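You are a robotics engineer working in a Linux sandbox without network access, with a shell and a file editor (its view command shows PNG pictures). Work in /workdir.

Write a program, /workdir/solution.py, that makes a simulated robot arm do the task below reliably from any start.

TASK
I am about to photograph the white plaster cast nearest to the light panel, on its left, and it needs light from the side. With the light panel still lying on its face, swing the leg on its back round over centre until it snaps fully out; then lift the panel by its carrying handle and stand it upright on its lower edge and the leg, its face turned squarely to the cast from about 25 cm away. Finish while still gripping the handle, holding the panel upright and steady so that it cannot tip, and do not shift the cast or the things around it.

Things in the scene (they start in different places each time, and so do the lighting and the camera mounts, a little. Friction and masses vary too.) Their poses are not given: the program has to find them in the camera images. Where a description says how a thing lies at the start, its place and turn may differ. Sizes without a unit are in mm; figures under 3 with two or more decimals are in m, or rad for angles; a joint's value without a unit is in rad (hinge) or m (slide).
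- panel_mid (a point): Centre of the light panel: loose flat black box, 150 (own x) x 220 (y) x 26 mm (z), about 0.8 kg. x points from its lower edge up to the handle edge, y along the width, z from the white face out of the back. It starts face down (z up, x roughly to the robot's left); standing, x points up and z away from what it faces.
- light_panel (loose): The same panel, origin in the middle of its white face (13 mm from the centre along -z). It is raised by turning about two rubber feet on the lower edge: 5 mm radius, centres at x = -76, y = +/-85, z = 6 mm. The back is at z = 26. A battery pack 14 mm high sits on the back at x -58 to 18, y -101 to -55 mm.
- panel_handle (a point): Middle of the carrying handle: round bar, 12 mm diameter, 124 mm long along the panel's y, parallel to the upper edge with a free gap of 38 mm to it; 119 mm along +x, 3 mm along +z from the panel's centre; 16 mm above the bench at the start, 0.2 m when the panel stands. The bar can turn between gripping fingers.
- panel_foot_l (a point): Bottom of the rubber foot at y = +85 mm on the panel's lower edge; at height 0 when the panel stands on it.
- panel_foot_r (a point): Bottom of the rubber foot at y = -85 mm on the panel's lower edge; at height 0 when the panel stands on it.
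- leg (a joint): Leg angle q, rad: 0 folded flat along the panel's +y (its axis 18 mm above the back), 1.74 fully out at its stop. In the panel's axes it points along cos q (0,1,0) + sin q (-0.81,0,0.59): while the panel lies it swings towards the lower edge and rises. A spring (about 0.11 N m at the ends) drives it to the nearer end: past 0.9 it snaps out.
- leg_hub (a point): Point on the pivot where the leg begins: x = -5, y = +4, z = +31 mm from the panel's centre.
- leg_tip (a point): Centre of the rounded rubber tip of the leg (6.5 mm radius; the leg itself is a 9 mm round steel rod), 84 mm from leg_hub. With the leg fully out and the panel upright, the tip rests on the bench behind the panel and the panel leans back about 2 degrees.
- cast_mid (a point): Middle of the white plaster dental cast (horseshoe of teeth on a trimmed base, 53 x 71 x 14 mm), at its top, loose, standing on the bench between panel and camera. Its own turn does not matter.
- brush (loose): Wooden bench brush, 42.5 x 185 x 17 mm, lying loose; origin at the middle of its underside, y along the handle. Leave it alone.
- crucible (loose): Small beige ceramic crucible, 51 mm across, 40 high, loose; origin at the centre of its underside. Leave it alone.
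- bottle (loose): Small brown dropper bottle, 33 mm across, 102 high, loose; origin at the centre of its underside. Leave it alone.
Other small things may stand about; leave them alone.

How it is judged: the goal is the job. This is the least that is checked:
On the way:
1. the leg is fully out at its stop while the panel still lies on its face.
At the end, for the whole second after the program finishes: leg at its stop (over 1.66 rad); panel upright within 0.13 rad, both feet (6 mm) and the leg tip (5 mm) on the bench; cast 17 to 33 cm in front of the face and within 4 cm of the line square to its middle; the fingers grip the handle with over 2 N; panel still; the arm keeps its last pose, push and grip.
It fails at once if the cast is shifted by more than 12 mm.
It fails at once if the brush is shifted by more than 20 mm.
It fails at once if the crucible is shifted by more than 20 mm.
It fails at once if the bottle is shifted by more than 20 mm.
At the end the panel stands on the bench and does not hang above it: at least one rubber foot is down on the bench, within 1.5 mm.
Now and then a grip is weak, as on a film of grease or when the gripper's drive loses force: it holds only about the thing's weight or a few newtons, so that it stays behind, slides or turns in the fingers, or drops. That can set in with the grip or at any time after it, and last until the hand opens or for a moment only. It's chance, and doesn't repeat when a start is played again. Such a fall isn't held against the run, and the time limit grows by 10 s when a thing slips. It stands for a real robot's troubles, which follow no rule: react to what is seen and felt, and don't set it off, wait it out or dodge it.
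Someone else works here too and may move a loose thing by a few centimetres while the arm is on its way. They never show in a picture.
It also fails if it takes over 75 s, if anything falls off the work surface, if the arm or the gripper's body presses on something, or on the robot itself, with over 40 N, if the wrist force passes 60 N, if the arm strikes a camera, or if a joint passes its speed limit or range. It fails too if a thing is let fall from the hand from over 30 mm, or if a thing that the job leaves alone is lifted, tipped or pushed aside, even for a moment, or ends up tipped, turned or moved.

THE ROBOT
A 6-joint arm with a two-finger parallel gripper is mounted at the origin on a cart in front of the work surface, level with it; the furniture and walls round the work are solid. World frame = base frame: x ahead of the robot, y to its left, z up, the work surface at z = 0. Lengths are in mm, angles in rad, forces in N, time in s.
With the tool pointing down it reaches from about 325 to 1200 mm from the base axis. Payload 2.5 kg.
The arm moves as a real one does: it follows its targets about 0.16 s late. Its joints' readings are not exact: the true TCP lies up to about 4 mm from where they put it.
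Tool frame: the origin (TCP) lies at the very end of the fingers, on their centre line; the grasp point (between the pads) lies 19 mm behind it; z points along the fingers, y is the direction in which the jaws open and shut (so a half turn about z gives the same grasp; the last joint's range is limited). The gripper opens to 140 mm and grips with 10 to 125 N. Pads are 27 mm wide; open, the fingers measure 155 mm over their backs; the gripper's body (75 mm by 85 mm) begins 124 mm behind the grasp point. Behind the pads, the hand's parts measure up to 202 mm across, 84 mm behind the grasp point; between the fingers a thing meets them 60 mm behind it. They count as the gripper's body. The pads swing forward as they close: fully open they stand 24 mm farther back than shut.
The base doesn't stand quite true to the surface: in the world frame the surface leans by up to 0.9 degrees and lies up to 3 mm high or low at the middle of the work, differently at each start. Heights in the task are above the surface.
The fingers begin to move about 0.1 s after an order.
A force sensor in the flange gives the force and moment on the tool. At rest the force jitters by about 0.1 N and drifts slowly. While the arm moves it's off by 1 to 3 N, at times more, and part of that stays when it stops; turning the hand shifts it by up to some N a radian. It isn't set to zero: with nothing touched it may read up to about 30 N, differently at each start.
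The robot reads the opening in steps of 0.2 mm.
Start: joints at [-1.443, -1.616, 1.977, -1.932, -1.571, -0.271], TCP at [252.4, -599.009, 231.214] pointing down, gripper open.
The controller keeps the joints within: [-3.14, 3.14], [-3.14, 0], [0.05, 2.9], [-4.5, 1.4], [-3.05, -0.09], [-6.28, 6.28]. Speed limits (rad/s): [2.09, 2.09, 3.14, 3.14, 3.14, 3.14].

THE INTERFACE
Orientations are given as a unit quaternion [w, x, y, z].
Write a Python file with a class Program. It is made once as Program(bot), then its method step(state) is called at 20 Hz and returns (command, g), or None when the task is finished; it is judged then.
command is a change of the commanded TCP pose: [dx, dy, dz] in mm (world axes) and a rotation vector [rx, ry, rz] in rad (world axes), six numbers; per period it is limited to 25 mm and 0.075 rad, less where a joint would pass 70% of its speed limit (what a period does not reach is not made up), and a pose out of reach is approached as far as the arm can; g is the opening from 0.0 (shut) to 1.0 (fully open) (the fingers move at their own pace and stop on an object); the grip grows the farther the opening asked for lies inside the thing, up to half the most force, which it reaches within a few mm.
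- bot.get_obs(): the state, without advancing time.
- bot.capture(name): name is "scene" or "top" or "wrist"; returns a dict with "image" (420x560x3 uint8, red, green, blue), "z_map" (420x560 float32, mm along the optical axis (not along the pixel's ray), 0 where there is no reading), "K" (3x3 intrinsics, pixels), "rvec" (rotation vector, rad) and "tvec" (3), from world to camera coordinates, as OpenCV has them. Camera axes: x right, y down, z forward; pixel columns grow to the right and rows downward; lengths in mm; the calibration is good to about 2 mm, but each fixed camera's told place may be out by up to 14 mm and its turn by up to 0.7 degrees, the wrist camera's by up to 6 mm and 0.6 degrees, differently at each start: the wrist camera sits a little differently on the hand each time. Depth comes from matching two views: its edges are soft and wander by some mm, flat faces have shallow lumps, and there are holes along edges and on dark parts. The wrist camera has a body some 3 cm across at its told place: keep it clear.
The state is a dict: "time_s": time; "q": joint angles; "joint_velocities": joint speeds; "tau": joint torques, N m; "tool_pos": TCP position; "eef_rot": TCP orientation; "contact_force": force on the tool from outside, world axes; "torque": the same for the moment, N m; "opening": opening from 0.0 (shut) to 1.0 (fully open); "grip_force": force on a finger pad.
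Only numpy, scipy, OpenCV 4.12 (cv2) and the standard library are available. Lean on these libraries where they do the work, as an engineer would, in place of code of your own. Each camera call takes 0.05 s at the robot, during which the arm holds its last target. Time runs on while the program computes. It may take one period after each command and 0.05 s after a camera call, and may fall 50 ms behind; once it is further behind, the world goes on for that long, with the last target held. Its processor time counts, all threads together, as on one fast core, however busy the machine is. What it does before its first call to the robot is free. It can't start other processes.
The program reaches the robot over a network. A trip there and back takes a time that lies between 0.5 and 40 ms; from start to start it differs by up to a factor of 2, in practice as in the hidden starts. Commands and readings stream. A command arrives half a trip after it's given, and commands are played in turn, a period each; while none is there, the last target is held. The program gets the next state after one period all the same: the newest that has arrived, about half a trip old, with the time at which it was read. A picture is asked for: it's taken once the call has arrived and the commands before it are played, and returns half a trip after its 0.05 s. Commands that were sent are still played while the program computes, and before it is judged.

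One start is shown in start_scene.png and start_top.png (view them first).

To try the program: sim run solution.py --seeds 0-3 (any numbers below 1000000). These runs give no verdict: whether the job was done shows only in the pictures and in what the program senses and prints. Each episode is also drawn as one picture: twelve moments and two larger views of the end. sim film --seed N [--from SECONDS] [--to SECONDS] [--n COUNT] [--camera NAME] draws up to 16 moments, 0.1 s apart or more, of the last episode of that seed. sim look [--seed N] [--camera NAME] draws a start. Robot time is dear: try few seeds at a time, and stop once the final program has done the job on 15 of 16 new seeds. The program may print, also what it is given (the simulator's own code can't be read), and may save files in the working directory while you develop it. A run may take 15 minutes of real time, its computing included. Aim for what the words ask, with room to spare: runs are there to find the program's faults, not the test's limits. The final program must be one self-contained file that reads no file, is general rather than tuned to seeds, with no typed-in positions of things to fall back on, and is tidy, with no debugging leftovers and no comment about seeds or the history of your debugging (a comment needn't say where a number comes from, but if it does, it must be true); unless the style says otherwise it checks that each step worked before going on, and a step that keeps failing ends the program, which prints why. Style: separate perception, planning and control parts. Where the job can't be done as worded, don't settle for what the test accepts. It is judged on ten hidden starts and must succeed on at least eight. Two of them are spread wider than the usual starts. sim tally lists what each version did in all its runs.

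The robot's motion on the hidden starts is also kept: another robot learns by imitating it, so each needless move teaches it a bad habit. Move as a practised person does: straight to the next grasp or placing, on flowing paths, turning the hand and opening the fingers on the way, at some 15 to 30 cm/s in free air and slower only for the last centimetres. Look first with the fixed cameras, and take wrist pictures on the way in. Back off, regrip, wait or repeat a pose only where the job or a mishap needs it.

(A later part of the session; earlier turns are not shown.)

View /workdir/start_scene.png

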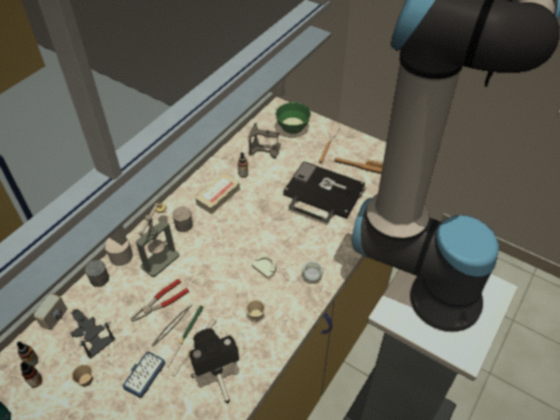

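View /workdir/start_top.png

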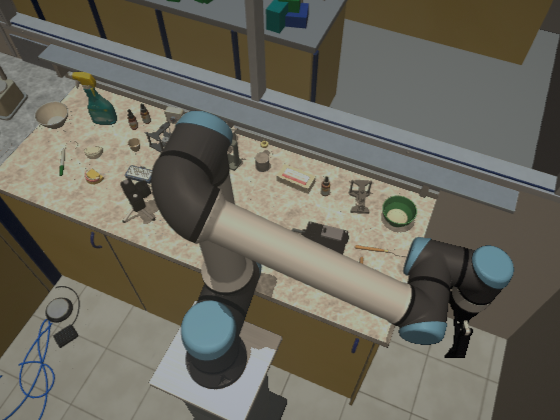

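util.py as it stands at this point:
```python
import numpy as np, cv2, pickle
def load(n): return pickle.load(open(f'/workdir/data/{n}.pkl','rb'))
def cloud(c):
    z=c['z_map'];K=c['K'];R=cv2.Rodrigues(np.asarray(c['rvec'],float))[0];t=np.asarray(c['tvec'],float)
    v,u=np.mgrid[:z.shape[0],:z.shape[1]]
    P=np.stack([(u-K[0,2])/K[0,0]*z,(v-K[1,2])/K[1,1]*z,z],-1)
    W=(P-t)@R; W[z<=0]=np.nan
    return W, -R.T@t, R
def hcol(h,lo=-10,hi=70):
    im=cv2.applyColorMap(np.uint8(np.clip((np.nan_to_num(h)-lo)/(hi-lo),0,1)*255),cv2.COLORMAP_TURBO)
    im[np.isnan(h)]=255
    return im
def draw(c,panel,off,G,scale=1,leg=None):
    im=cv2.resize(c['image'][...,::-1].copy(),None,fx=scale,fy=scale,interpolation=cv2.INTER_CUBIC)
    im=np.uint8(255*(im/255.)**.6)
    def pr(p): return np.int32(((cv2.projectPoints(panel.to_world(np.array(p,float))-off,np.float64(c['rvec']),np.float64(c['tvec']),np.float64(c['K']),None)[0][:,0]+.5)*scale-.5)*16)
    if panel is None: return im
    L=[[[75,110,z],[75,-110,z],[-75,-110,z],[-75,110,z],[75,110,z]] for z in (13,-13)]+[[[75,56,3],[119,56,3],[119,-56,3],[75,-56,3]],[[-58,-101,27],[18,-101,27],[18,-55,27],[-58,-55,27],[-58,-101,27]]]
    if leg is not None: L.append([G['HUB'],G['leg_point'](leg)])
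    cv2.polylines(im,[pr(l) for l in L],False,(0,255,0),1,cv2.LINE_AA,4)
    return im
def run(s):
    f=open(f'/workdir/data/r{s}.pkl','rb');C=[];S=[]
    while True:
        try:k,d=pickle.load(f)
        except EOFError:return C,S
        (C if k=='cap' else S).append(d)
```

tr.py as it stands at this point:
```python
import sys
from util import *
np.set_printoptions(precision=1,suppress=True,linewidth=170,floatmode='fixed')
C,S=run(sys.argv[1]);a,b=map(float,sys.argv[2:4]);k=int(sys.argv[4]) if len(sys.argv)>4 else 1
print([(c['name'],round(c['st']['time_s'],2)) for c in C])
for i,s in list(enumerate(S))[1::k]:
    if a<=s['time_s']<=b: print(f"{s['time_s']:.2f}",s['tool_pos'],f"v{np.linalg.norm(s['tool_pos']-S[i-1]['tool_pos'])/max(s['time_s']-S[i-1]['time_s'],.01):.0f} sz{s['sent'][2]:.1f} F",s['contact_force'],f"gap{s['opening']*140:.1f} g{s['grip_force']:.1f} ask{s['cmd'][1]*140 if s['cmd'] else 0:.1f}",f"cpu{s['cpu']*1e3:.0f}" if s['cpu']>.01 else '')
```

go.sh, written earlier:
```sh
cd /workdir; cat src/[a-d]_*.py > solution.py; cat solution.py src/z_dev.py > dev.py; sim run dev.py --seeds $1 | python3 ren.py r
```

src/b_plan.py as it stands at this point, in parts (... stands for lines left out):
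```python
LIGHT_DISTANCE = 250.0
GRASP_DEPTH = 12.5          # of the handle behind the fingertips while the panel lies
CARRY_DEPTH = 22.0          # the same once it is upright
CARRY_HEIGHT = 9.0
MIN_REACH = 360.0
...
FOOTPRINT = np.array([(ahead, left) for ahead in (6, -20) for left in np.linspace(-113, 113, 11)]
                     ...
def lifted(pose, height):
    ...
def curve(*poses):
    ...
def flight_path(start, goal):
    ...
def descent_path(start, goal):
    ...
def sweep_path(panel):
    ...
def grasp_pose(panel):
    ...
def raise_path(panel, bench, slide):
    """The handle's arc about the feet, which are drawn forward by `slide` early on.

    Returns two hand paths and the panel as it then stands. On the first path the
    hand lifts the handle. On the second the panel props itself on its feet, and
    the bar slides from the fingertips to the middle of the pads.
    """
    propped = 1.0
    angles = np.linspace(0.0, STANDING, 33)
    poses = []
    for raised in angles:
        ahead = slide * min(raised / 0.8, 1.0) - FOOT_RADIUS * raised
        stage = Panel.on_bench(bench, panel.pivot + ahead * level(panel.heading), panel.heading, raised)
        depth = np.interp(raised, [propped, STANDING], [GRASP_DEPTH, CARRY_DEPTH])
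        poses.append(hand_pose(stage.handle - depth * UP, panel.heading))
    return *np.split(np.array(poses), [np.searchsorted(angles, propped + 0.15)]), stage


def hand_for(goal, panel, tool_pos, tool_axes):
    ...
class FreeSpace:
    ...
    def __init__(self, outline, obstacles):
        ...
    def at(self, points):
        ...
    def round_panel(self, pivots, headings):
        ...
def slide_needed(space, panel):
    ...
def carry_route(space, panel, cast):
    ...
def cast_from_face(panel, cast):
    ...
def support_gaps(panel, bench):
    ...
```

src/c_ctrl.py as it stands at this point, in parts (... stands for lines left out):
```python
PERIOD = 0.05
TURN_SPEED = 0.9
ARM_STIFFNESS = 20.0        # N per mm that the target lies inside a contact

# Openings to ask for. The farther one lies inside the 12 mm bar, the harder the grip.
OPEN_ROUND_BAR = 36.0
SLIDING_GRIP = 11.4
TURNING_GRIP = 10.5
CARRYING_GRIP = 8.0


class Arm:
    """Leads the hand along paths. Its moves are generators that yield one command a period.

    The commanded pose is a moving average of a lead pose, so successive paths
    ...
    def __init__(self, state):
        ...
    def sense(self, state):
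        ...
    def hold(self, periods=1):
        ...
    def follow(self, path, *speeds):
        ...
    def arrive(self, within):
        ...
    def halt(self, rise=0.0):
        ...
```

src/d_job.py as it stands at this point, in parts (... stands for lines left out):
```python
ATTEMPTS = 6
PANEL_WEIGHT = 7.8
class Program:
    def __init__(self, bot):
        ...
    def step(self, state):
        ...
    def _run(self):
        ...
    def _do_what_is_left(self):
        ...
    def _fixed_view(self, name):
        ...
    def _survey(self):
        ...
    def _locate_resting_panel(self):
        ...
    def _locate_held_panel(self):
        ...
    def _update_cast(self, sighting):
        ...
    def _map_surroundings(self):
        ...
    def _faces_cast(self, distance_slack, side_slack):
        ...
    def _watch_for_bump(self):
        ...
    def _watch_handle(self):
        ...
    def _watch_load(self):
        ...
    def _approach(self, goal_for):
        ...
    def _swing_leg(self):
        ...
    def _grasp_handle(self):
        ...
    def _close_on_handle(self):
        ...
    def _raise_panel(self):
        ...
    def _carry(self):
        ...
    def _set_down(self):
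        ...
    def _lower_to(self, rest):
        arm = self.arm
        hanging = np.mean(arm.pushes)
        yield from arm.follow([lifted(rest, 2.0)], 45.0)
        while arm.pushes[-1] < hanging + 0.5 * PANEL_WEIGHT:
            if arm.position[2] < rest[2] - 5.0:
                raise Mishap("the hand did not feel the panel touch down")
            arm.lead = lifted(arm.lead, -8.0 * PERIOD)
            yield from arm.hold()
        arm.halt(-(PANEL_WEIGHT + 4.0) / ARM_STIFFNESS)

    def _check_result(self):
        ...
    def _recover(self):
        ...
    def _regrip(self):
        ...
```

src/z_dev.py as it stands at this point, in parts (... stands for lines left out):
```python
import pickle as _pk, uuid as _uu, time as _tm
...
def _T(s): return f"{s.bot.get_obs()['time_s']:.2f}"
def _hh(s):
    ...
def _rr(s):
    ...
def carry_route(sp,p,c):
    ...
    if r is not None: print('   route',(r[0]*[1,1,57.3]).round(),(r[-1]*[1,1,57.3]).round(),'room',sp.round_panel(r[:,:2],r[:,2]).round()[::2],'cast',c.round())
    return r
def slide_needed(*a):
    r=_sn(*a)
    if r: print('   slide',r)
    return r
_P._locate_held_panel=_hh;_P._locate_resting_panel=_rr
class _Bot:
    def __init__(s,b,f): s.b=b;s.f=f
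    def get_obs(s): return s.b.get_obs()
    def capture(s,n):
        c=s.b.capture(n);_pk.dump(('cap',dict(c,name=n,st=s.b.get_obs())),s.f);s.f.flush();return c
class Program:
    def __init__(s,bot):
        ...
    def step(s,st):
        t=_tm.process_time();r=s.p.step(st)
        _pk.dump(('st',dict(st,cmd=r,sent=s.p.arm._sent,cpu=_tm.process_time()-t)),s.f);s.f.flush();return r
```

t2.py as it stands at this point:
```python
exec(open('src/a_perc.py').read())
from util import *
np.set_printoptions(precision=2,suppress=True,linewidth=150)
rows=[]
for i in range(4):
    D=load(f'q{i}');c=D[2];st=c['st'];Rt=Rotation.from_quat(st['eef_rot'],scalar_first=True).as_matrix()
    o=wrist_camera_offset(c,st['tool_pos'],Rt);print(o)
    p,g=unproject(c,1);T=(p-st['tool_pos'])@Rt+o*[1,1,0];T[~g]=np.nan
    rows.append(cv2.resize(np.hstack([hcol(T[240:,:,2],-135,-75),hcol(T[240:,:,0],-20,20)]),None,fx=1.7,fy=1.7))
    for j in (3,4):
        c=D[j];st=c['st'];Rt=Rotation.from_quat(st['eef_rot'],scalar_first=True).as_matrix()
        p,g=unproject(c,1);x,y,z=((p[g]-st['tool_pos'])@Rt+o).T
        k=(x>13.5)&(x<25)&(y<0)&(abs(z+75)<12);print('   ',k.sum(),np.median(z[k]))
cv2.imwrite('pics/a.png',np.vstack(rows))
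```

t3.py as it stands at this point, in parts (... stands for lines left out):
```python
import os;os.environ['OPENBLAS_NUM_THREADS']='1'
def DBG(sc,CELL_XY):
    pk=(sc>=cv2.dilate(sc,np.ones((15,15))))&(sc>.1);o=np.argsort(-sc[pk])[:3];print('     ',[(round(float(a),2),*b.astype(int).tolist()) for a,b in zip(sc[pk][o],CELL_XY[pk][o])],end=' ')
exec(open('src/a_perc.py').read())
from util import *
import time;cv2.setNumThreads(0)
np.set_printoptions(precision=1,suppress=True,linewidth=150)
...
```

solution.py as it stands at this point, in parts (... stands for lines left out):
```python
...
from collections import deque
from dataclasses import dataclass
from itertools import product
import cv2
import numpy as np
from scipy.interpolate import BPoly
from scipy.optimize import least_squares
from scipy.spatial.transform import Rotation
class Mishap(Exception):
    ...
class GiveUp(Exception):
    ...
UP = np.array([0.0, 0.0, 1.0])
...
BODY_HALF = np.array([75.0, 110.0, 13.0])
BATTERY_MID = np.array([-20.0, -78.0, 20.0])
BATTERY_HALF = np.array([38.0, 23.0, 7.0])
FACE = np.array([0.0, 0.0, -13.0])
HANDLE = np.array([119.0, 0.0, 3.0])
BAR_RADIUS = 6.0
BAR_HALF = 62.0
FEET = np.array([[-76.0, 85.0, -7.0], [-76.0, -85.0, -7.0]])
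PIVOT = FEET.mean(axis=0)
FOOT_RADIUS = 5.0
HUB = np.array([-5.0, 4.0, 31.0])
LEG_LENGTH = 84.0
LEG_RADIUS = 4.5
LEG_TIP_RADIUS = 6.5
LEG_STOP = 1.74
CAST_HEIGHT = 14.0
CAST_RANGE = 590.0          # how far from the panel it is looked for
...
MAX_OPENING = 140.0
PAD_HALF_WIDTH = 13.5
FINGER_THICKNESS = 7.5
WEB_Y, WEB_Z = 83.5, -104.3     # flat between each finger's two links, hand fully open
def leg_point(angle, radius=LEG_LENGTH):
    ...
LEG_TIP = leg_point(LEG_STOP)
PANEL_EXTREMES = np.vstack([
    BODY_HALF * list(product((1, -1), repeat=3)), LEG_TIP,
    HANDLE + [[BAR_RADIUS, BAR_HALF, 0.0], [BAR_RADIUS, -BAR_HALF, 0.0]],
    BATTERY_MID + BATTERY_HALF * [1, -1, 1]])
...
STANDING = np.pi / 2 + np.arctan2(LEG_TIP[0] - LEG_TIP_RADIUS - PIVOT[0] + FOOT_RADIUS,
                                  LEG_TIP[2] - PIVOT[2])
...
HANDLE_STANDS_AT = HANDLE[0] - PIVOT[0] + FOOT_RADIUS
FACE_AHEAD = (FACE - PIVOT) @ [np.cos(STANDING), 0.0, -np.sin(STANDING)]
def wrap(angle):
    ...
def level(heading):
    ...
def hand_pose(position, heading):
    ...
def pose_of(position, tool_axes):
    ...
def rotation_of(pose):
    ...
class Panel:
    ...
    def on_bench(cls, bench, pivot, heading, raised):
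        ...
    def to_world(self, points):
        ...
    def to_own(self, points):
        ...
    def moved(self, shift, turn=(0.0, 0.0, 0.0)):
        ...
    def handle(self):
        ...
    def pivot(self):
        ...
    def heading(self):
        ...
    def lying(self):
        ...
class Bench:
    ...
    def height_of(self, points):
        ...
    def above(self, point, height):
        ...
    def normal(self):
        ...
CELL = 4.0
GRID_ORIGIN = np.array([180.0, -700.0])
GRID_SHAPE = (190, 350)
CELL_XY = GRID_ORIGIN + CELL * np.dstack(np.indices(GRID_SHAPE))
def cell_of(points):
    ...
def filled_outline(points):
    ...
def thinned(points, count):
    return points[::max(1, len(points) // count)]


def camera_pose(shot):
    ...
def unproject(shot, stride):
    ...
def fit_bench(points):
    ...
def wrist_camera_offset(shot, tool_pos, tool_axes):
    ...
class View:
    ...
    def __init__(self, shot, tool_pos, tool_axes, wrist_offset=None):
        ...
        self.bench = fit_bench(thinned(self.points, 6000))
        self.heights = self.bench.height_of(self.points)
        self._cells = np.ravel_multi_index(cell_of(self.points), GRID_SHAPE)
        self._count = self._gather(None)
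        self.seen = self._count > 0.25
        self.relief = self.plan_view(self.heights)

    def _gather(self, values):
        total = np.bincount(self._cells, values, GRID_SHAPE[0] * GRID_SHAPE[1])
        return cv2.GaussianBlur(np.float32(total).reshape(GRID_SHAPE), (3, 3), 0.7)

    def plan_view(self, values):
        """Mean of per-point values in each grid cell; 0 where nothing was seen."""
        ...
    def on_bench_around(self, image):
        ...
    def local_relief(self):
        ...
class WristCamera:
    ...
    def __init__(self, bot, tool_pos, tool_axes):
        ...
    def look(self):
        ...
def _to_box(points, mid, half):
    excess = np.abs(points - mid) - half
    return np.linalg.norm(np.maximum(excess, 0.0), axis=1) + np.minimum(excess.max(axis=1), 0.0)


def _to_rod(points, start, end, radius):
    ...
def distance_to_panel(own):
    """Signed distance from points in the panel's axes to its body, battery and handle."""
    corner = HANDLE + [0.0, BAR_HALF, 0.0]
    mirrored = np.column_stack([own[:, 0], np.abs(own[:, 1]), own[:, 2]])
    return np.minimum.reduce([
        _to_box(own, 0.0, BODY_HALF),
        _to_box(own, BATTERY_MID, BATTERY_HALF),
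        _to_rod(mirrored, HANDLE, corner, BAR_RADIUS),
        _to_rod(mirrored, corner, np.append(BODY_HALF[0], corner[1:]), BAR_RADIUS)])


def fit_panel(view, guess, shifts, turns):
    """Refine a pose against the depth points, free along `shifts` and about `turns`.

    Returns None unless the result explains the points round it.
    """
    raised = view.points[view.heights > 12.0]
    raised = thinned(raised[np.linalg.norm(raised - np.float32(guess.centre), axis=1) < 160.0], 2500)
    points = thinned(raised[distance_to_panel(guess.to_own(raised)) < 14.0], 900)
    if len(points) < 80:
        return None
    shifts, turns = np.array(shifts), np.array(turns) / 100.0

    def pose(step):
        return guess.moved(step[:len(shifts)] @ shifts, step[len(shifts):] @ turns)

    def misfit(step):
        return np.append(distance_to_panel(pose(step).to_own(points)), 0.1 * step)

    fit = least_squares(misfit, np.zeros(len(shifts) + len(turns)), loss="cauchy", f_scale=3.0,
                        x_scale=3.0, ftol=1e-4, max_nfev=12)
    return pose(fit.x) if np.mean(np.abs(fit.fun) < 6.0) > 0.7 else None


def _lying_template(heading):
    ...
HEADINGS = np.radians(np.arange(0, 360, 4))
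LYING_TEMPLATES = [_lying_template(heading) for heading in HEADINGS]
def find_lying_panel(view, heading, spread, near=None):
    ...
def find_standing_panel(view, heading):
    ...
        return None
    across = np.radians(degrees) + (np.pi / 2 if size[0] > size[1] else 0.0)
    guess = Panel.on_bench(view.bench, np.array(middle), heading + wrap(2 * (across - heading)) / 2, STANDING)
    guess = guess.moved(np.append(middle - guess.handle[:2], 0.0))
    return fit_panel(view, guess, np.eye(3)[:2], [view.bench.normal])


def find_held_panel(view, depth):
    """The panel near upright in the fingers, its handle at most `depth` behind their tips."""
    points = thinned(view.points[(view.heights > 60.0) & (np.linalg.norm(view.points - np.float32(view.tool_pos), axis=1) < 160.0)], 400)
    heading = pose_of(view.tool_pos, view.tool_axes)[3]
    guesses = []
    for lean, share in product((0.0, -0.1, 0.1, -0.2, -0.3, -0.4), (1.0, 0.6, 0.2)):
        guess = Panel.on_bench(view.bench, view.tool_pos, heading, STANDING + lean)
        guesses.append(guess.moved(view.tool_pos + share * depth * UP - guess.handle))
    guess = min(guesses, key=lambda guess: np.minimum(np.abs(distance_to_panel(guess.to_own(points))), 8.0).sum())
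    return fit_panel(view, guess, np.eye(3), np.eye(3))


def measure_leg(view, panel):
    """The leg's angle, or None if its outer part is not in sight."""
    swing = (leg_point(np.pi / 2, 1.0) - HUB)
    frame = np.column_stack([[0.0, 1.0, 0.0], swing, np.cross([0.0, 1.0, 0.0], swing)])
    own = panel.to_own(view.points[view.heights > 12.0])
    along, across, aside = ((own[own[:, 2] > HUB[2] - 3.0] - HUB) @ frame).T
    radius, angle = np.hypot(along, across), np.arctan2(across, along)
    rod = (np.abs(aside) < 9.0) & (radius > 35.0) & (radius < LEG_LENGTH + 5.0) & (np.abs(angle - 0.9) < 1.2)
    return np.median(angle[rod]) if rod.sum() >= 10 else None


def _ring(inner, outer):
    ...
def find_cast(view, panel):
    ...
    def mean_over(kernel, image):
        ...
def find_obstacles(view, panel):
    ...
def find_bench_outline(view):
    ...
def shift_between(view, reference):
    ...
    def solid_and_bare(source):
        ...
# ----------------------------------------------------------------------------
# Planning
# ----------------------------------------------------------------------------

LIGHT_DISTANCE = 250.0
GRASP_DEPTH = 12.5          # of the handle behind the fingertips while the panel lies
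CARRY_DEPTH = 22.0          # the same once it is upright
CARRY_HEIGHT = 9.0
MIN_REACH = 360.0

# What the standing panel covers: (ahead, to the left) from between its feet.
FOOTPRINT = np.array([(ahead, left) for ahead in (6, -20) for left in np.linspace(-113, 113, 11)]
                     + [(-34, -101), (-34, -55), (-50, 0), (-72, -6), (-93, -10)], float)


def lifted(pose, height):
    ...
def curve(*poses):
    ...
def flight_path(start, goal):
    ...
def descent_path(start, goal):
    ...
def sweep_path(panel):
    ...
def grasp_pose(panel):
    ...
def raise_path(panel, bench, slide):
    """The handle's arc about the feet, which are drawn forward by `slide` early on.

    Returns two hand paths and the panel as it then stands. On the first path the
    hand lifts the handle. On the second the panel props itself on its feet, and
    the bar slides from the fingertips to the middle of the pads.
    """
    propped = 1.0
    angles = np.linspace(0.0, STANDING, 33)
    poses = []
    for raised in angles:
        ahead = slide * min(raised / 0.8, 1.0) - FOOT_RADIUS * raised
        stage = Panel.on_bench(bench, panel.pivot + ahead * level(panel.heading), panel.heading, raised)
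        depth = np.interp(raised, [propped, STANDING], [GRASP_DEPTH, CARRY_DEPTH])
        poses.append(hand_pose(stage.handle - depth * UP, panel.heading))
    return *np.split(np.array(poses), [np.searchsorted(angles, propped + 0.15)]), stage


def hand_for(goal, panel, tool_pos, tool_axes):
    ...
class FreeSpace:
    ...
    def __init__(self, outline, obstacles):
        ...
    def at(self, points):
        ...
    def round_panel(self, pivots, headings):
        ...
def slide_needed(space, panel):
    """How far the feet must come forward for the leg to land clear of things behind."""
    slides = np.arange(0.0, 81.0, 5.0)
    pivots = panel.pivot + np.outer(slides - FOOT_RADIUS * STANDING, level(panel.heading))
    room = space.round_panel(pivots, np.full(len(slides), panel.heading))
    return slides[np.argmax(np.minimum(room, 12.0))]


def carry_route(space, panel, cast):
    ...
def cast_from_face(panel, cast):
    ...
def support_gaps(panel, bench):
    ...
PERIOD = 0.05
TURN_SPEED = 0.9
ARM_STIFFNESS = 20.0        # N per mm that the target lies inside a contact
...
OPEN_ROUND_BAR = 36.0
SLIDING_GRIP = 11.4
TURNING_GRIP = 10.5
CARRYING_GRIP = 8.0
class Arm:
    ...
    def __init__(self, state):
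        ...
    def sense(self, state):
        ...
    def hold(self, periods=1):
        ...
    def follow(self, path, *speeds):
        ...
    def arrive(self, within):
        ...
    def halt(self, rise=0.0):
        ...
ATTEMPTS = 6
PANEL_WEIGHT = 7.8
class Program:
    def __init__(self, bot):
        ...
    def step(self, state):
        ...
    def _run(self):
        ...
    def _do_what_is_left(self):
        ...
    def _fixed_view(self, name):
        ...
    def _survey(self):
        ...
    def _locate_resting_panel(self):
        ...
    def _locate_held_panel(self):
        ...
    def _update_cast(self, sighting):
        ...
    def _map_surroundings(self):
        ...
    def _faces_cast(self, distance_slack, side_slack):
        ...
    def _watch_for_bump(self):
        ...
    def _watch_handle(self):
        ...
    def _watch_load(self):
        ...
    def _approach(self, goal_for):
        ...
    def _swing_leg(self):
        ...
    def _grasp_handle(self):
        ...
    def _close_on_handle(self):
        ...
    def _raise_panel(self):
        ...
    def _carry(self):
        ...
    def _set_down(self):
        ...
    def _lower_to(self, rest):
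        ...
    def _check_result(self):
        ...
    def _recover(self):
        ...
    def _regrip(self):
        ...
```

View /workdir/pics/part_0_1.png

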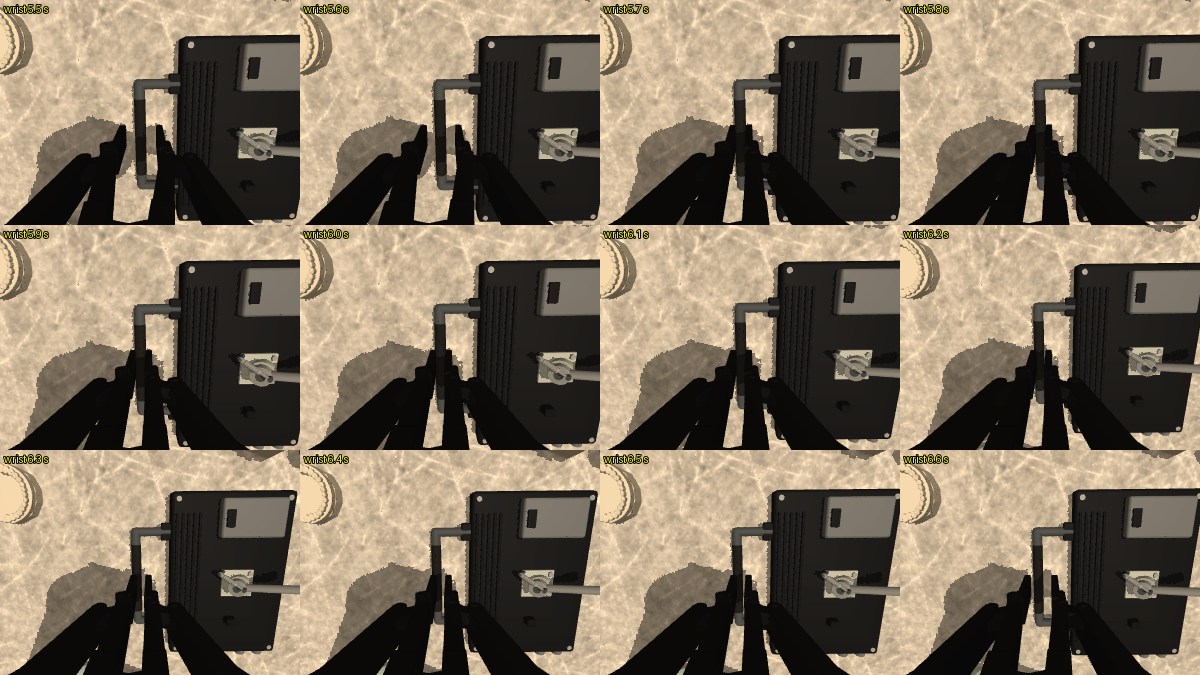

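```bash
cd /workdir; cat > t6.py <<'E'
import sys
from solution import *
from util import *
np.set_printoptions(precision=2,suppress=True,linewidth=190,floatmode='fixed')
for sd in sys.argv[1:]:
  C,S=run(sd);print()
  for s in S[-16:]:
    a=Arm(s);k=[1,1,1,57.3,57.3,57.3];print(round(s['time_s'],2),a.pose*k,(s['sent']-a.pose)*k,s['contact_force']-S[-16]['contact_force'],s['torque']-S[-16]['torque'])
E
python3 t6.py 3 2
```

```text

8.97 [455.28 -47.75 184.41 106.85  -0.15  -0.04] [-2.42  5.51  0.78  1.13 -0.07 -0.10] [0.00 0.00 0.00] [0.00 0.00 0.00]
9.02 [454.04 -45.36 184.40 107.30  -0.16  -0.04] [-1.18  3.11  0.41  0.60  0.25 -0.02] [-0.37 -0.08  0.29] [-0.04 -0.05  0.00]
9.18 [452.58 -42.46 184.41 107.85  -0.16  -0.06] [ 0.29  0.21 -0.38 -0.12  0.89  0.13] [-0.33 -0.67  0.68] [-0.22 -0.15 -0.00]
9.22 [452.39 -42.24 184.31 107.88  -0.09  -0.03] [ 0.48 -0.00 -1.46 -0.39  1.76  0.31] [-0.31 -0.48  0.55] [-0.23 -0.15 -0.01]
9.28 [452.33 -42.06 184.06 107.86   0.12   0.01] [ 0.53 -0.19 -2.46 -0.61  2.49  0.47] [-0.70 -0.84  0.65] [-0.30 -0.16 -0.01]
9.32 [452.29 -41.94 183.50 107.78   0.54   0.11] [ 0.58 -0.31 -3.23 -0.76  3.01  0.58] [-0.63 -0.74  0.92] [-0.39 -0.20  0.00]
9.38 [452.27 -41.87 182.74 107.64   1.15   0.24] [ 0.60 -0.37 -3.49 -0.78  3.03  0.59] [-0.61 -0.47  0.78] [-0.41 -0.21 -0.00]
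9.43 [452.25 -41.85 181.76 107.46   1.88   0.41] [ 0.62 -0.40 -3.22 -0.68  2.61  0.49] [-0.56 -0.76  1.11] [-0.51 -0.23 -0.01]
9.47 [452.24 -41.87 180.69 107.27   2.64   0.58] [ 0.63 -0.38 -2.55 -0.49  1.86  0.32] [-0.28 -1.30  0.95] [-0.59 -0.24 -0.01]
9.53 [452.24 -41.92 179.69 107.09   3.29   0.72] [ 0.63 -0.33 -1.95 -0.31  1.21  0.17] [-0.14 -1.27  1.01] [-0.67 -0.26 -0.00]
9.57 [452.25 -41.98 178.85 106.96   3.77   0.83] [ 0.61 -0.27 -1.52 -0.18  0.73  0.07] [-0.43 -0.80  2.30] [-0.56 -0.15  0.00]
9.62 [452.49 -42.00 178.49 106.88   4.08   0.86] [ 0.00  0.00 -0.59  0.00  0.00 -0.00] [-3.22  4.64 17.43] [1.55 0.95 0.03]
9.68 [452.92 -42.08 178.57 106.83   4.25   0.83] [-0.43  0.07 -0.68  0.05 -0.17  0.03] [-4.61  6.31 25.47] [2.52 1.51 0.03]
9.72 [453.19 -42.12 178.70 106.82   4.27   0.81] [-0.70  0.12 -0.80  0.06 -0.19  0.05] [-5.34  7.70 28.97] [2.97 1.76 0.04]
9.78 [453.23 -42.05 178.81 106.84   4.22   0.79] [-0.74  0.04 -0.91  0.04 -0.14  0.07] [-5.85  8.50 30.89] [3.26 1.93 0.04]
9.88 [453.29 -41.94 179.05 106.87   4.13   0.76] [-0.80 -0.06 -1.15  0.01 -0.05  0.10] [-6.40  9.46 34.77] [3.78 2.21 0.05]

9.53 [550.04  -8.82 187.82  75.35   0.03   0.08] [ 4.12 13.84  0.77 -0.00 -0.03 -0.08] [0.00 0.00 0.00] [0.00 0.00 0.00]
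9.57 [551.19  -4.26 187.84  75.35   0.03   0.08] [ 2.97  9.29  0.75 -0.01 -0.03 -0.08] [0.50 0.41 0.31] [ 0.03 -0.00  0.00]
9.62 [552.07  -0.75 187.85  75.36   0.03   0.08] [ 2.09  5.78  0.74 -0.01 -0.03 -0.08] [0.09 0.66 1.06] [0.02 0.00 0.00]
9.68 [552.67   1.67 187.86  75.36   0.03   0.08] [ 1.49  3.36  0.35  0.13  0.44 -0.24] [0.28 1.05 0.75] [-0.02  0.01 -0.00]
9.78 [553.28   4.07 187.86  75.36   0.04   0.08] [ 0.89  0.95 -0.43  0.42  1.38 -0.57] [0.25 0.21 0.52] [-0.13  0.05  0.00]
9.82 [553.42   4.52 187.79  75.39   0.14   0.04] [ 0.75  0.51 -1.21  0.69  2.22 -0.86] [0.33 0.32 0.61] [-0.20  0.06 -0.00]
9.88 [553.51   4.89 187.55  75.49   0.46  -0.07] [ 0.65  0.14 -1.90  0.88  2.84 -1.08] [0.16 0.28 0.28] [-0.23  0.06  0.00]
9.93 [553.55   5.11 187.08  75.66   1.00  -0.25] [ 0.62 -0.09 -2.44  1.00  3.25 -1.22] [-0.15 -0.20  0.57] [-0.30  0.07 -0.01]
9.97 [553.54   5.22 186.42  75.88   1.70  -0.49] [ 0.62 -0.19 -2.48  0.93  3.02 -1.15] [ 0.63 -0.55  1.08] [-0.38  0.11  0.00]
10.03 [553.52   5.26 185.62  76.12   2.49  -0.75] [ 0.64 -0.24 -2.09  0.69  2.23 -0.89] [-0.12  0.58  1.34] [-0.50  0.16  0.01]
10.07 [553.49   5.25 184.79  76.34   3.24  -1.01] [ 0.68 -0.23 -1.66  0.47  1.48 -0.63] [ 0.02 -0.58  0.45] [-0.58  0.19 -0.00]
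10.12 [553.71   5.26 184.31  76.51   3.82  -1.24] [ 0.00  0.00 -0.59  0.00  0.00  0.00] [ 0.08  4.05 15.08] [1.35 0.18 0.03]
10.18 [554.39   5.23 184.51  76.61   4.18  -1.46] [-0.69  0.04 -0.79 -0.11 -0.36  0.22] [-0.10  6.66 22.30] [2.39 0.16 0.04]
10.22 [554.78   5.23 184.77  76.62   4.23  -1.54] [-1.08  0.04 -1.05 -0.11 -0.41  0.30] [ 0.09  7.88 25.72] [2.97 0.13 0.05]
10.28 [554.98   5.30 185.04  76.59   4.13  -1.53] [-1.27 -0.03 -1.32 -0.09 -0.31  0.29] [ 0.21  9.10 27.60] [3.37 0.05 0.06]
10.38 [555.28   5.47 185.48  76.55   3.96  -1.50] [-1.57 -0.21 -1.76 -0.04 -0.14  0.26] [ 0.05 10.60 32.39] [ 4.03 -0.08  0.08]
```

```bash
cd /workdir; python3 - <<'E'
def sub(f,*prs):
    s=open(f).read()
    for a,b in zip(prs[::2],prs[1::2]):
        assert a in s,a
        s=s.replace(a,b)
    open(f,'w').write(s)
open('ed.py','w').write('''def sub(f,*prs):
    s=open(f).read()
    for a,b in zip(prs[::2],prs[1::2]):
        assert a in s,a
        s=s.replace(a,b)
    open(f,'w').write(s)
''')
sub('src/b_plan.py','propped + 0.15','propped - 0.2')
sub('src/c_ctrl.py','CARRYING_GRIP = 8.0','CARRYING_GRIP = 9.8')
sub('src/d_job.py','''lifted(rest, 2.0)], 45.0)
''','''lifted(rest, 4.0)], 45.0)
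''','-8.0 * PERIOD','-9.0 * PERIOD')
sub('src/z_dev.py','''        t=_tm.process_time();r=s.p.step(st)
''','''        t=_tm.process_time();r=s.p.step(st)
        if r is None:
            s.n=getattr(s,'n',0)+1
            if s.n<=20: r=np.zeros(6),s.p.arm.opening/140
            else:
                try: s.p._locate_held_panel()
                except Mishap as e: print('END',e)
''','_P._locate_held_panel=_hh;','''_ra=_P._raise_panel
def _rap(s):
    yield from _ra(s)
    v=s.wrist.look();p=find_held_panel(v,22);print('   raised: gaps',support_gaps(p,v.bench).round(1),'pivot moved',((p.pivot-s.panel.pivot)@level(p.heading)).round(1))
_P._raise_panel=_rap
_P._locate_held_panel=_hh;''')
E
bash go.sh 5-7; python3 tr.py 5 5.8 13 2 | cut -c1-110
```

```text
seed 5: ran (12.38 s, 0.2 s of it while the program computed)
  peaks (forces smoothed over 0.04 s; joint_speed as a share of its limit): {'wrist_N': 17.8, 'joint_speed': 0.27}
  printed:
    2.55 rest [522.  -29.1  14.6] 82.5 leg 0.07 hand [-68.  85. 138.]
    4.56 rest [521.9 -29.2  14.7] 82.4 leg 1.73 hand [28. 20. 69.]
       raised: gaps [-0.2 -0.9  6. ] pivot moved -13.8
       route [ 511. -112.   82.] [ 480. -106.  104.] room [58. 58. 61. 58. 56. 50.] cast [417. 140.   0.]
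    9.22 held [  1.2  -0.3 -20.3] gaps [ 6.8  4.6 13. ] leg 1.74 cast [256.  11.] tilt [ 0.  -0.1] push -7.8 grip 21.6
    9.98 held [  0.9  -0.2 -20.4] gaps [1.1 1.8 1.7] leg 1.74 cast [249.   1.] tilt [4.8 0.5] push 5.3 grip 22.7
    Done: the cast is 249 mm from the face and 1 mm off its middle.
    11.08 held [  0.9  -0.3 -20.3] gaps [0.1 3.  0.7] leg 1.75 cast [246.   4.] tilt [4.8 0.5] push 4.7 grip 22.7
seed 6: ran (12.51 s, 0.06 s of it while the program computed)
  peaks (forces smoothed over 0.04 s; joint_speed as a share of its limit): {'wrist_N': 14.81, 'joint_speed': 0.24}
  printed:
    2.23 rest [ 513.8 -123.5   18.5] 85.9 leg 0.06 hand [-49.  88. 141.]
    4.19 rest [ 513.6 -123.7   18.5] 86.2 leg 1.74 hand [17. 23. 67.]
       slide 30.0
       raised: gaps [ 0.  -0.7  8.6] pivot moved -19.1
       route [ 510. -178.   86.] [481. -57.  94.] room [12. 28. 36. 42. 50. 71.] cast [462. 196.   0.]
    9.28 held [  2.2  -0.1 -21. ] gaps [ 7.5  5.3 14.8] leg 1.75 cast [261.  -4.] tilt [0.1 0.1] push -8.7 grip 21.7
    10.09 held [  1.9  -0.1 -21. ] gaps [0.8 0.8 0.4] leg 1.75 cast [249.   1.] tilt [ 5.7 -0.2] push 0.8 grip 22.4
    Done: the cast is 249 mm from the face and 1 mm off its middle.
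    11.21 held [  1.3   0.  -20.9] gaps [-0.4  0.5  1.5] leg 1.76 cast [251.   1.] tilt [ 5.7 -0.1] push -2.5 grip 22.1
seed 7: ran (13.15 s, 0.08 s of it while the program computed)
  peaks (forces smoothed over 0.04 s; joint_speed as a share of its limit): {'wrist_N': 13.84, 'joint_speed': 0.25}
  printed:
    2.14 rest [ 491.1 -132.    14.7] 80.8 leg 0.07 hand [-62. 102. 127.]
    4.09 rest [ 491.6 -133.3   15.6] 80.7 leg 1.77 hand [27. 21. 68.]
       slide 15.0
       raised: gaps [ 0.2 -0.7  7.7] pivot moved -17.1
       route [ 481. -201.   81.] [514.  62.  89.] room [15. 45. 67. 88. 84. 44.] cast [520. 316.   0.]
    9.90 held [  1.9   0.1 -20.7] gaps [ 6.3  4.5 12.3] leg 1.76 cast [255.  -1.] tilt [0. 0.] push -7.2 grip 21.7
    10.75 held [  1.4   0.3 -20.7] gaps [ 1.1 -0.1  0.8] leg 1.76 cast [245.   2.] tilt [ 4.6 -0.7] push 4.2 grip 22.7
    Done: the cast is 245 mm from the face and 2 mm off its middle.
    11.85 held [  1.2   0.4 -20.8] gaps [ 1.2 -0.2  1.1] leg 1.76 cast [245.  -0.] tilt [ 4.6 -0.7] push 5.7 grip 22.7
seed 5 drawn, picture: /workdir/pics/film_29_5.png
seed 6 drawn, picture: /workdir/pics/film_29_6.png
seed 7 drawn, picture: /workdir/pics/film_29_7.png
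3 run
[('wrist', 0.05), ('scene', 0.11), ('wrist', 2.55), ('wrist', 4.56), ('scene', 5.76), ('wrist', 8.22), ('wrist
5.86 [537.6  88.7   6.8] v5 sz6.5 F [-1.6 -9.4  0.9] gap13.7 g1.7 ask10.5 
5.96 [537.7  88.9   6.7] v0 sz7.8 F [-5.7 -5.0  9.2] gap11.1 g13.7 ask10.5 
6.06 [537.6  88.8   6.9] v4 sz14.8 F [ 0.6 -5.6 -4.3] gap10.9 g13.0 ask10.5 
6.16 [537.3  88.5   9.4] v35 sz28.2 F [ 0.1 -5.4 -5.2] gap10.9 g13.0 ask10.5 
6.26 [536.9  87.3  16.6] v88 sz44.5 F [-0.4 -4.0 -5.8] gap10.9 g13.0 ask10.5 
6.36 [536.7  84.8  28.9] v136 sz62.1 F [-0.2 -4.2 -5.0] gap10.9 g13.0 ask10.5 
6.46 [536.3  80.6  44.3] v167 sz79.9 F [-0.1 -3.9 -4.7] gap10.9 g12.9 ask10.5 
6.56 [535.7  74.4  61.3] v185 sz97.0 F [-0.6 -4.5 -3.6] gap10.9 g12.8 ask10.5 
6.66 [534.7  66.4  78.7] v194 sz113.0 F [ 0.8 -2.9 -1.7] gap10.9 g12.8 ask10.5 
6.76 [533.5  56.6  95.6] v196 sz127.7 F [-0.6 -3.3 -1.6] gap10.9 g12.7 ask10.5 
6.86 [532.1  45.1 111.6] v197 sz141.1 F [-0.2 -0.4 -0.6] gap10.9 g12.7 ask11.4 
6.96 [530.5  32.3 126.5] v198 sz152.8 F [0.1 1.7 3.8] gap11.4 g6.8 ask11.4 
7.06 [528.9  18.1 140.2] v197 sz162.5 F [-0.4  5.6 10.7] gap11.4 g7.3 ask11.4 
7.16 [527.0   2.7 152.2] v196 sz169.8 F [-1.0  2.9 10.8] gap11.4 g7.2 ask11.4 
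7.26 [524.9 -13.7 161.9] v191 sz175.0 F [-0.2 -0.1 11.0] gap11.4 g7.3 ask11.4 
7.36 [522.6 -30.6 169.4] v186 sz178.4 F [-0.2 -0.6 11.3] gap11.4 g7.4 ask11.4 
7.46 [520.3 -47.7 174.8] v178 sz180.2 F [ 0.0 -3.5 10.8] gap11.4 g7.5 ask11.4 
7.56 [518.0 -64.1 178.4] v168 sz180.8 F [-0.7 -4.4 11.4] gap11.5 g7.7 ask11.4 
7.66 [515.9 -79.6 180.6] v154 sz180.5 F [-1.1 -5.5 11.3] gap11.5 g7.9 ask11.4 
7.76 [514.0 -93.9 181.4] v141 sz179.6 F [-0.6 -6.4 11.5] gap11.5 g8.1 ask11.4 
7.86 [ 512.3 -106.8  181.3] v127 sz178.7 F [-1.0 -8.0 11.6] gap11.5 g8.3 ask11.4 
7.96 [ 510.8 -117.7  180.7] v103 sz178.2 F [-1.3 -8.9 11.6] gap11.5 g8.4 ask11.4 
8.06 [ 509.8 -125.1  180.1] v65 sz178.2 F [-1.0 -9.4 12.5] gap11.5 g8.5 ask9.8 
8.16 [ 509.3 -128.7  179.8] v28 sz178.8 F [-1.6 -9.8 12.9] gap11.5 g8.5 ask9.8 cpu139
8.38 [ 509.0 -130.4  179.8] v2 sz181.8 F [-0.5 -9.6 10.8] gap10.6 g22.8 ask9.8 
8.47 [ 508.6 -130.0  180.2] v10 sz185.4 F [ 2.5 -8.6 -3.0] gap10.6 g21.9 ask9.8 
8.57 [ 507.2 -129.3  181.6] v25 sz187.2 F [ -0.0  -7.8 -10.2] gap10.6 g21.6 ask9.8 
8.68 [ 505.0 -128.8  184.1] v35 sz187.2 F [-0.6 -8.5 -9.7] gap10.6 g21.6 ask9.8 
8.78 [ 501.4 -127.9  185.7] v43 sz187.2 F [ 0.6 -8.8 -9.2] gap10.6 g21.6 ask9.8 
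8.88 [ 496.5 -126.5  186.2] v54 sz187.2 F [-0.7 -8.9 -8.9] gap10.6 g21.6 ask9.8 
8.97 [ 491.2 -125.0  186.4] v54 sz187.2 F [-1.1 -9.5 -9.4] gap10.6 g21.6 ask9.8 
9.07 [ 486.9 -123.6  186.4] v42 sz187.2 F [-1.2 -9.5 -9.4] gap10.6 g21.6 ask9.8 
9.18 [ 484.2 -122.8  186.4] v23 sz186.9 F [-1.5 -9.6 -9.3] gap10.6 g21.6 ask9.8 cpu91
9.32 [ 482.9 -122.4  186.4] v6 sz185.5 F [-0.5 -9.2 -8.8] gap10.6 g21.6 ask9.8 
9.43 [ 482.7 -122.2  185.7] v9 sz183.8 F [-1.3 -9.6 -9.4] gap10.6 g21.6 ask9.8 
9.53 [ 482.7 -122.2  184.5] v13 sz182.7 F [ -1.0 -10.5  -9.5] gap10.6 g21.6 ask9.8 
9.62 [ 482.7 -122.4  183.2] v13 sz181.8 F [ -0.8 -10.4  -9.3] gap10.6 g21.6 ask9.8 
9.72 [ 482.7 -122.5  182.1] v11 sz180.9 F [-0.9 -9.8 -8.2] gap10.6 g21.8 ask9.8 
9.82 [ 483.0 -122.5  181.6] v6 sz181.2 F [-2.7 -7.0  2.2] gap10.6 g22.6 ask9.8 
9.93 [ 483.0 -122.4  181.4] v2 sz181.2 F [-2.5 -6.4  3.7] gap10.6 g22.7 ask9.8 cpu83
10.08 [ 482.9 -122.3  181.3] v1 sz181.2 F [-2.5 -6.7  3.6] gap10.6 g22.7 ask9.8 
10.18 [ 482.9 -122.3  181.3] v0 sz181.2 F [-2.0 -6.4  3.6] gap10.6 g22.7 ask9.8 
10.28 [ 482.9 -122.3  181.3] v0 sz181.2 F [-2.1 -6.7  3.4] gap10.6 g22.7 ask9.8 
10.38 [ 482.9 -122.3  181.3] v0 sz181.2 F [-2.1 -6.4  3.5] gap10.6 g22.7 ask9.8 
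10.48 [ 482.9 -122.3  181.3] v0 sz181.2 F [-2.2 -6.6  3.2] gap10.6 g22.7 ask9.8 
10.58 [ 482.9 -122.3  181.3] v0 sz181.2 F [-2.1 -6.6  3.2] gap10.6 g22.7 ask9.8 
10.68 [ 482.9 -122.3  181.3] v0 sz181.2 F [-2.1 -6.4  3.1] gap10.6 g22.7 ask9.8 
10.78 [ 482.9 -122.3  181.3] v0 sz181.2 F [-1.7 -6.6  3.2] gap10.6 g22.7 ask9.8 
10.88 [ 482.9 -122.3  181.3] v0 sz181.2 F [-2.2 -6.8  3.3] gap10.6 g22.7 ask9.8 
10.98 [ 482.9 -122.3  181.3] v0 sz181.2 F [-1.8 -6.4  3.1] gap10.6 g22.7 ask9.8
```

```bash
cd /workdir; cp src/z_dev.py z_keep.py; python3 - <<'E'
from ed import sub
sub('src/z_dev.py','''    yield from _ra(s)
''','''    for i,c in enumerate(_ra(s)):
        if i%4==0: s.bot.capture('wrist')
        yield c
''')
E
bash go.sh 5 | grep -v rest; cat > t7.py <<'E'
import sys
from solution import *
from util import *
np.set_printoptions(precision=1,suppress=True,linewidth=190,floatmode='fixed')
C,S=run(sys.argv[1])
class B:
    def capture(s,n): return s.c
b=B();b.c=C[0];a=Arm(C[0]['st']);W=WristCamera(b,a.position,a.axes);p0=None
for c in C[5:18]:
    b.c=c;v=W.look();hd=pose_of(v.tool_pos,v.tool_axes)[3];best=None
    pts=thinned(v.points[(v.heights>12)&(np.linalg.norm(v.points-v.tool_pos,axis=1)<200)],600)
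    G=[]
    for th in np.arange(0,1.7,.04):
        g=Panel.on_bench(v.bench,v.tool_pos,hd,th);G.append(g.moved(np.append((v.tool_pos-g.handle)[:2],0)))
    g=min(G,key=lambda g:np.minimum(abs(distance_to_panel(g.to_own(pts))),8).sum());p=fit_panel(v,g,np.eye(3),np.eye(3))
    p0=p0 or p
    print(round(np.degrees(np.arctan2(p.axes[2,0],p.axes[2,2])),1),(p.handle-v.tool_pos)@v.tool_axes,((p.pivot-p0.pivot)@level(hd)).round(1),support_gaps(p,v.bench)[:2],c['st']['contact_force']-C[4]['st']['contact_force'])
E
python3 t7.py 5
```

```text
seed 5: ran (12.92 s, 0.15 s of it while the program computed)
  peaks (forces smoothed over 0.04 s; joint_speed as a share of its limit): {'wrist_N': 17.17, 'joint_speed': 0.28}
  printed:
       raised: gaps [-0.3 -0.8  6.3] pivot moved -14.5
       route [ 508. -111.   82.] [ 479. -109.  105.] room [55. 58. 58. 60. 57. 54.] cast [414. 136.   0.]
    9.67 held [  4.   -0.2 -20.3] gaps [ 6.9  4.4 12.2] leg 1.74 cast [257.  11.] tilt [ 0.  -0.2] push -7.5 grip 21.6
    10.53 held [  3.6  -0.2 -20.3] gaps [0.4 1.4 2. ] leg 1.72 cast [252.   0.] tilt [4.4 0.3] push 4.3 grip 22.7
    Done: the cast is 252 mm from the face and 0 mm off its middle.
    11.62 held [  3.4  -0.2 -20.3] gaps [-0.7  2.1  1.7] leg 1.75 cast [252.   2.] tilt [4.4 0.3] push 0.6 grip 22.4
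seed 5 drawn, picture: /workdir/pics/film_30_5.png
1 run
1.2 [ -0.8   0.4 -13.5] 0.0 [0.8 0.1] [-4.5  3.8 10.4]
1.8 [ -1.3   0.6 -13.1] -0.5 [0.8 0.2] [ 0.4  3.6 -3.8]
7.7 [ -0.8   0.7 -12.6] -1.9 [ 0.6 -0.2] [ 0.9  2.9 -2.5]
17.8 [ -0.7   0.6 -11.6] -3.3 [ 0.2 -0.7] [-0.2  3.6 -0.8]
28.7 [ -0.7   0.9 -10.3] -5.4 [-0.6 -1.1] [1.1 5.4 0.4]
39.8 [-1.2  1.2 -9.3] -7.8 [-0.6 -1.2] [ 1.2 10.0  8.0]
51.0 [-1.1  1.3 -9.5] -9.3 [-0.6 -1.2] [ 1.6  8.5 11.8]
62.3 [ -0.5   1.5 -12.0] -10.5 [-0.7 -1.0] [ 0.6  5.7 11.3]
71.4 [  0.8   0.8 -15.1] -14.4 [ 0.7 -0.1] [ 0.9  2.6 11.8]
78.8 [  1.9   0.2 -17.7] -19.2 [ 0.8 -0.0] [ 0.8  1.3 12.0]
85.2 [  3.9   0.1 -19.8] -20.9 [ 0.1 -0.6] [ 0.3 -1.1 12.3]
90.2 [  3.4   0.3 -20.4] -14.1 [-0.3 -0.7] [ 0.0 -1.2 15.4]
88.1 [  3.9  -0.1 -20.2] -12.8 [6.8 4.4] [ 0.2 -1.3 -8.5]
```

```bash
cd /workdir; cp z_keep.py src/z_dev.py; python3 - <<'E'
from ed import sub
sub('src/z_dev.py',"_P._raise_panel=_rap\n","")
sub('src/b_plan.py','''        ahead = slide * min(raised / 0.8, 1.0) - FOOT_RADIUS * raised
''','''        late = np.interp(raised, [propped, STANDING], [0.0, 1.0])
        ahead = slide * min(raised / 0.8, 1.0) - FOOT_RADIUS * raised - FOOT_CREEP * late
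''','np.interp(raised, [propped, STANDING], [GRASP_DEPTH, CARRY_DEPTH])','GRASP_DEPTH + (CARRY_DEPTH - GRASP_DEPTH) * late',
'CARRY_HEIGHT = 9.0\n','CARRY_HEIGHT = 11.0\nFOOT_CREEP = 14.0           # how far the feet give way backwards while the panel is raised\n',
'slides - FOOT_RADIUS * STANDING,','slides - FOOT_RADIUS * STANDING - FOOT_CREEP,','np.minimum(room, 12.0)','np.minimum(room, 15.0)','np.arange(0.0, 81.0, 5.0)','np.arange(0.0, 101.0, 5.0)')
s=open('src/a_perc.py').read()
a=s.index('def find_held_panel');b=s.index('def measure_leg')
s=s[:a]+'''def find_held_panel(view, depth):
    """The panel near upright in the fingers, its handle at most `depth` behind their tips."""
    points = thinned(view.points_near(view.tool_pos, 160.0, above=60.0), 150)
    heading = pose_of(view.tool_pos, view.tool_axes)[3]
    upright = Panel.on_bench(view.bench, view.tool_pos, heading, STANDING)
    guesses = [upright.moved(view.tool_pos + share * depth * UP - upright.handle, lean * upright.axes[:, 1])
               for share, lean in product((0.95, 0.55, 0.15), (0.0, -0.12, 0.12, 0.24, 0.36))]
    own = np.vstack([guess.to_own(points) for guess in guesses])
    misfits = np.minimum(np.abs(distance_to_panel(own)), 8.0).reshape(len(guesses), len(points)).sum(axis=1)
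    return fit_panel(view, guesses[np.argmin(misfits)], np.eye(3), np.eye(3))


'''+s[b:]
open('src/a_perc.py','w').write(s)
sub('src/a_perc.py','''    raised = view.points[view.heights > 12.0]
    raised = thinned(raised[np.linalg.norm(raised - np.float32(guess.centre), axis=1) < 160.0], 2500)
    points = thinned(raised[distance_to_panel(guess.to_own(raised)) < 14.0], 900)
''','''    points = thinned(view.points_near(guess.centre, 160.0, above=12.0), 2500)
    points = thinned(points[distance_to_panel(guess.to_own(points)) < 14.0], 1000)
''','''    return points[::max(1, len(points) // count)]
''','''    return points[np.linspace(0, len(points) - 1, min(count, len(points))).astype(int)]
''','''    def _gather(self''','''    def points_near(self, centre, radius, above):
        points = self.points[self.heights > above]
        return points[np.linalg.norm(points - np.float32(centre), axis=1) < radius]

    def _gather(self''',
'''    excess = np.abs(points - mid) - half
    return np.linalg.norm(np.maximum(excess, 0.0), axis=1) + np.minimum(excess.max(axis=1), 0.0)
''','''    excess = np.abs(points - mid) - half
    return np.linalg.norm(np.maximum(excess, 0.0), axis=1) + np.minimum(excess.max(axis=1), 0.0)
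''','''    corner = HANDLE + [0.0, BAR_HALF, 0.0]
    mirrored = np.column_stack([own[:, 0], np.abs(own[:, 1]), own[:, 2]])
''','''    own = np.asfortranarray(own)        # sums along the short axis are much faster this way
    mirrored = own.copy(order="F")
    mirrored[:, 1] = np.abs(own[:, 1])
    corner = HANDLE + [0.0, BAR_HALF, 0.0]
''')
E
cat src/[a-d]_*.py > solution.py
cat > t8.py <<'E'
import os;os.environ['OPENBLAS_NUM_THREADS']='1'
import sys,time
from solution import *
import solution as M
from util import *
cv2.setNumThreads(0)
np.set_printoptions(precision=1,suppress=True,linewidth=190,floatmode='fixed')
class B:
    def capture(s,n): return s.c
ims=[]
for sd in sys.argv[1:]:
    C,S=run(sd);b=B();b.c=C[0];a=Arm(C[0]['st']);W=WristCamera(b,a.position,a.axes)
    for c in C[-3:]:
        b.c=c;T=[time.process_time()];v=W.look();T+=[time.process_time()];p=find_held_panel(v,22);T+=[time.process_time()];find_cast(v,p);T+=[time.process_time()]
        print(sd,support_gaps(p,v.bench),np.diff(T)*1e3)
    own=p.to_own(v.points_near(p.centre,160,12));im=np.full((330,1200,3),255,np.uint8)
    for k,x in enumerate((125,75,18)):
        cv2.line(im,(0,55+k*110),(1200,55+k*110),(0,200,0))
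        for q in own[abs(own[:,0]-x)<10]: cv2.circle(im,(int(600+5*q[1]),int(55+k*110-5*(q[0]-x))),1,(0,0,200),-1)
    ims.append(im)
    t=C[-3]['st']['time_s'];i=next(i for i,s in enumerate(S) if s['time_s']>t and s['contact_force'][2]>C[-3]['st']['contact_force'][2]+3)
    m=lambda k,sl:np.mean([s[k] for s in S[sl]],0)
    F=m('contact_force',slice(-8,-1))-m('contact_force',slice(i-4,i-1));Tq=1e3*(m('torque',slice(-8,-1))-m('torque',slice(i-4,i-1)))
    o=v.tool_pos-v.tool_axes[:,2]*240;rz=-v.bench.height_of(o);r=np.array([(rz*F[0]-Tq[1])/F[2],(Tq[0]+rz*F[1])/F[2],rz])
    print('   F',F,'CoP (y,z)',p.to_own(o+r)[1:])
cv2.imwrite('pics/a.png',np.vstack(ims[:4]))
E
python3 t8.py 5 6 7
```

View /workdir/pics/a.png

```text
5 [ 6.9  4.4 12.7] [ 8.2 20.8  9.6]
5 [0.3 1.4 2.1] [ 9.2 17.2  9.6]
5 [-0.7  2.0  1.9] [ 8.0 15.0  9.7]
   F [0.7 2.1 8.8] CoP (y,z) [ 6.3 35.9]
6 [ 7.5  5.3 15.0] [ 6.9 16.9 10.3]
6 [0.9 0.9 0.2] [ 7.8 12.0  9.7]
6 [-0.4  0.4  1.6] [ 7.0 18.4 10.2]
   F [-0.1  2.0  6.1] CoP (y,z) [-3.2 77.4]
7 [6.1 4.6 8.9] [ 8.2 14.7  8.8]
7 [ 1.1 -0.1  1.0] [ 6.9 13.8  9.8]
7 [ 1.2 -0.2  1.1] [ 7.2 15.4  9.3]
   F [-0.6  4.4 12.3] CoP (y,z) [10.9 38.0]
```

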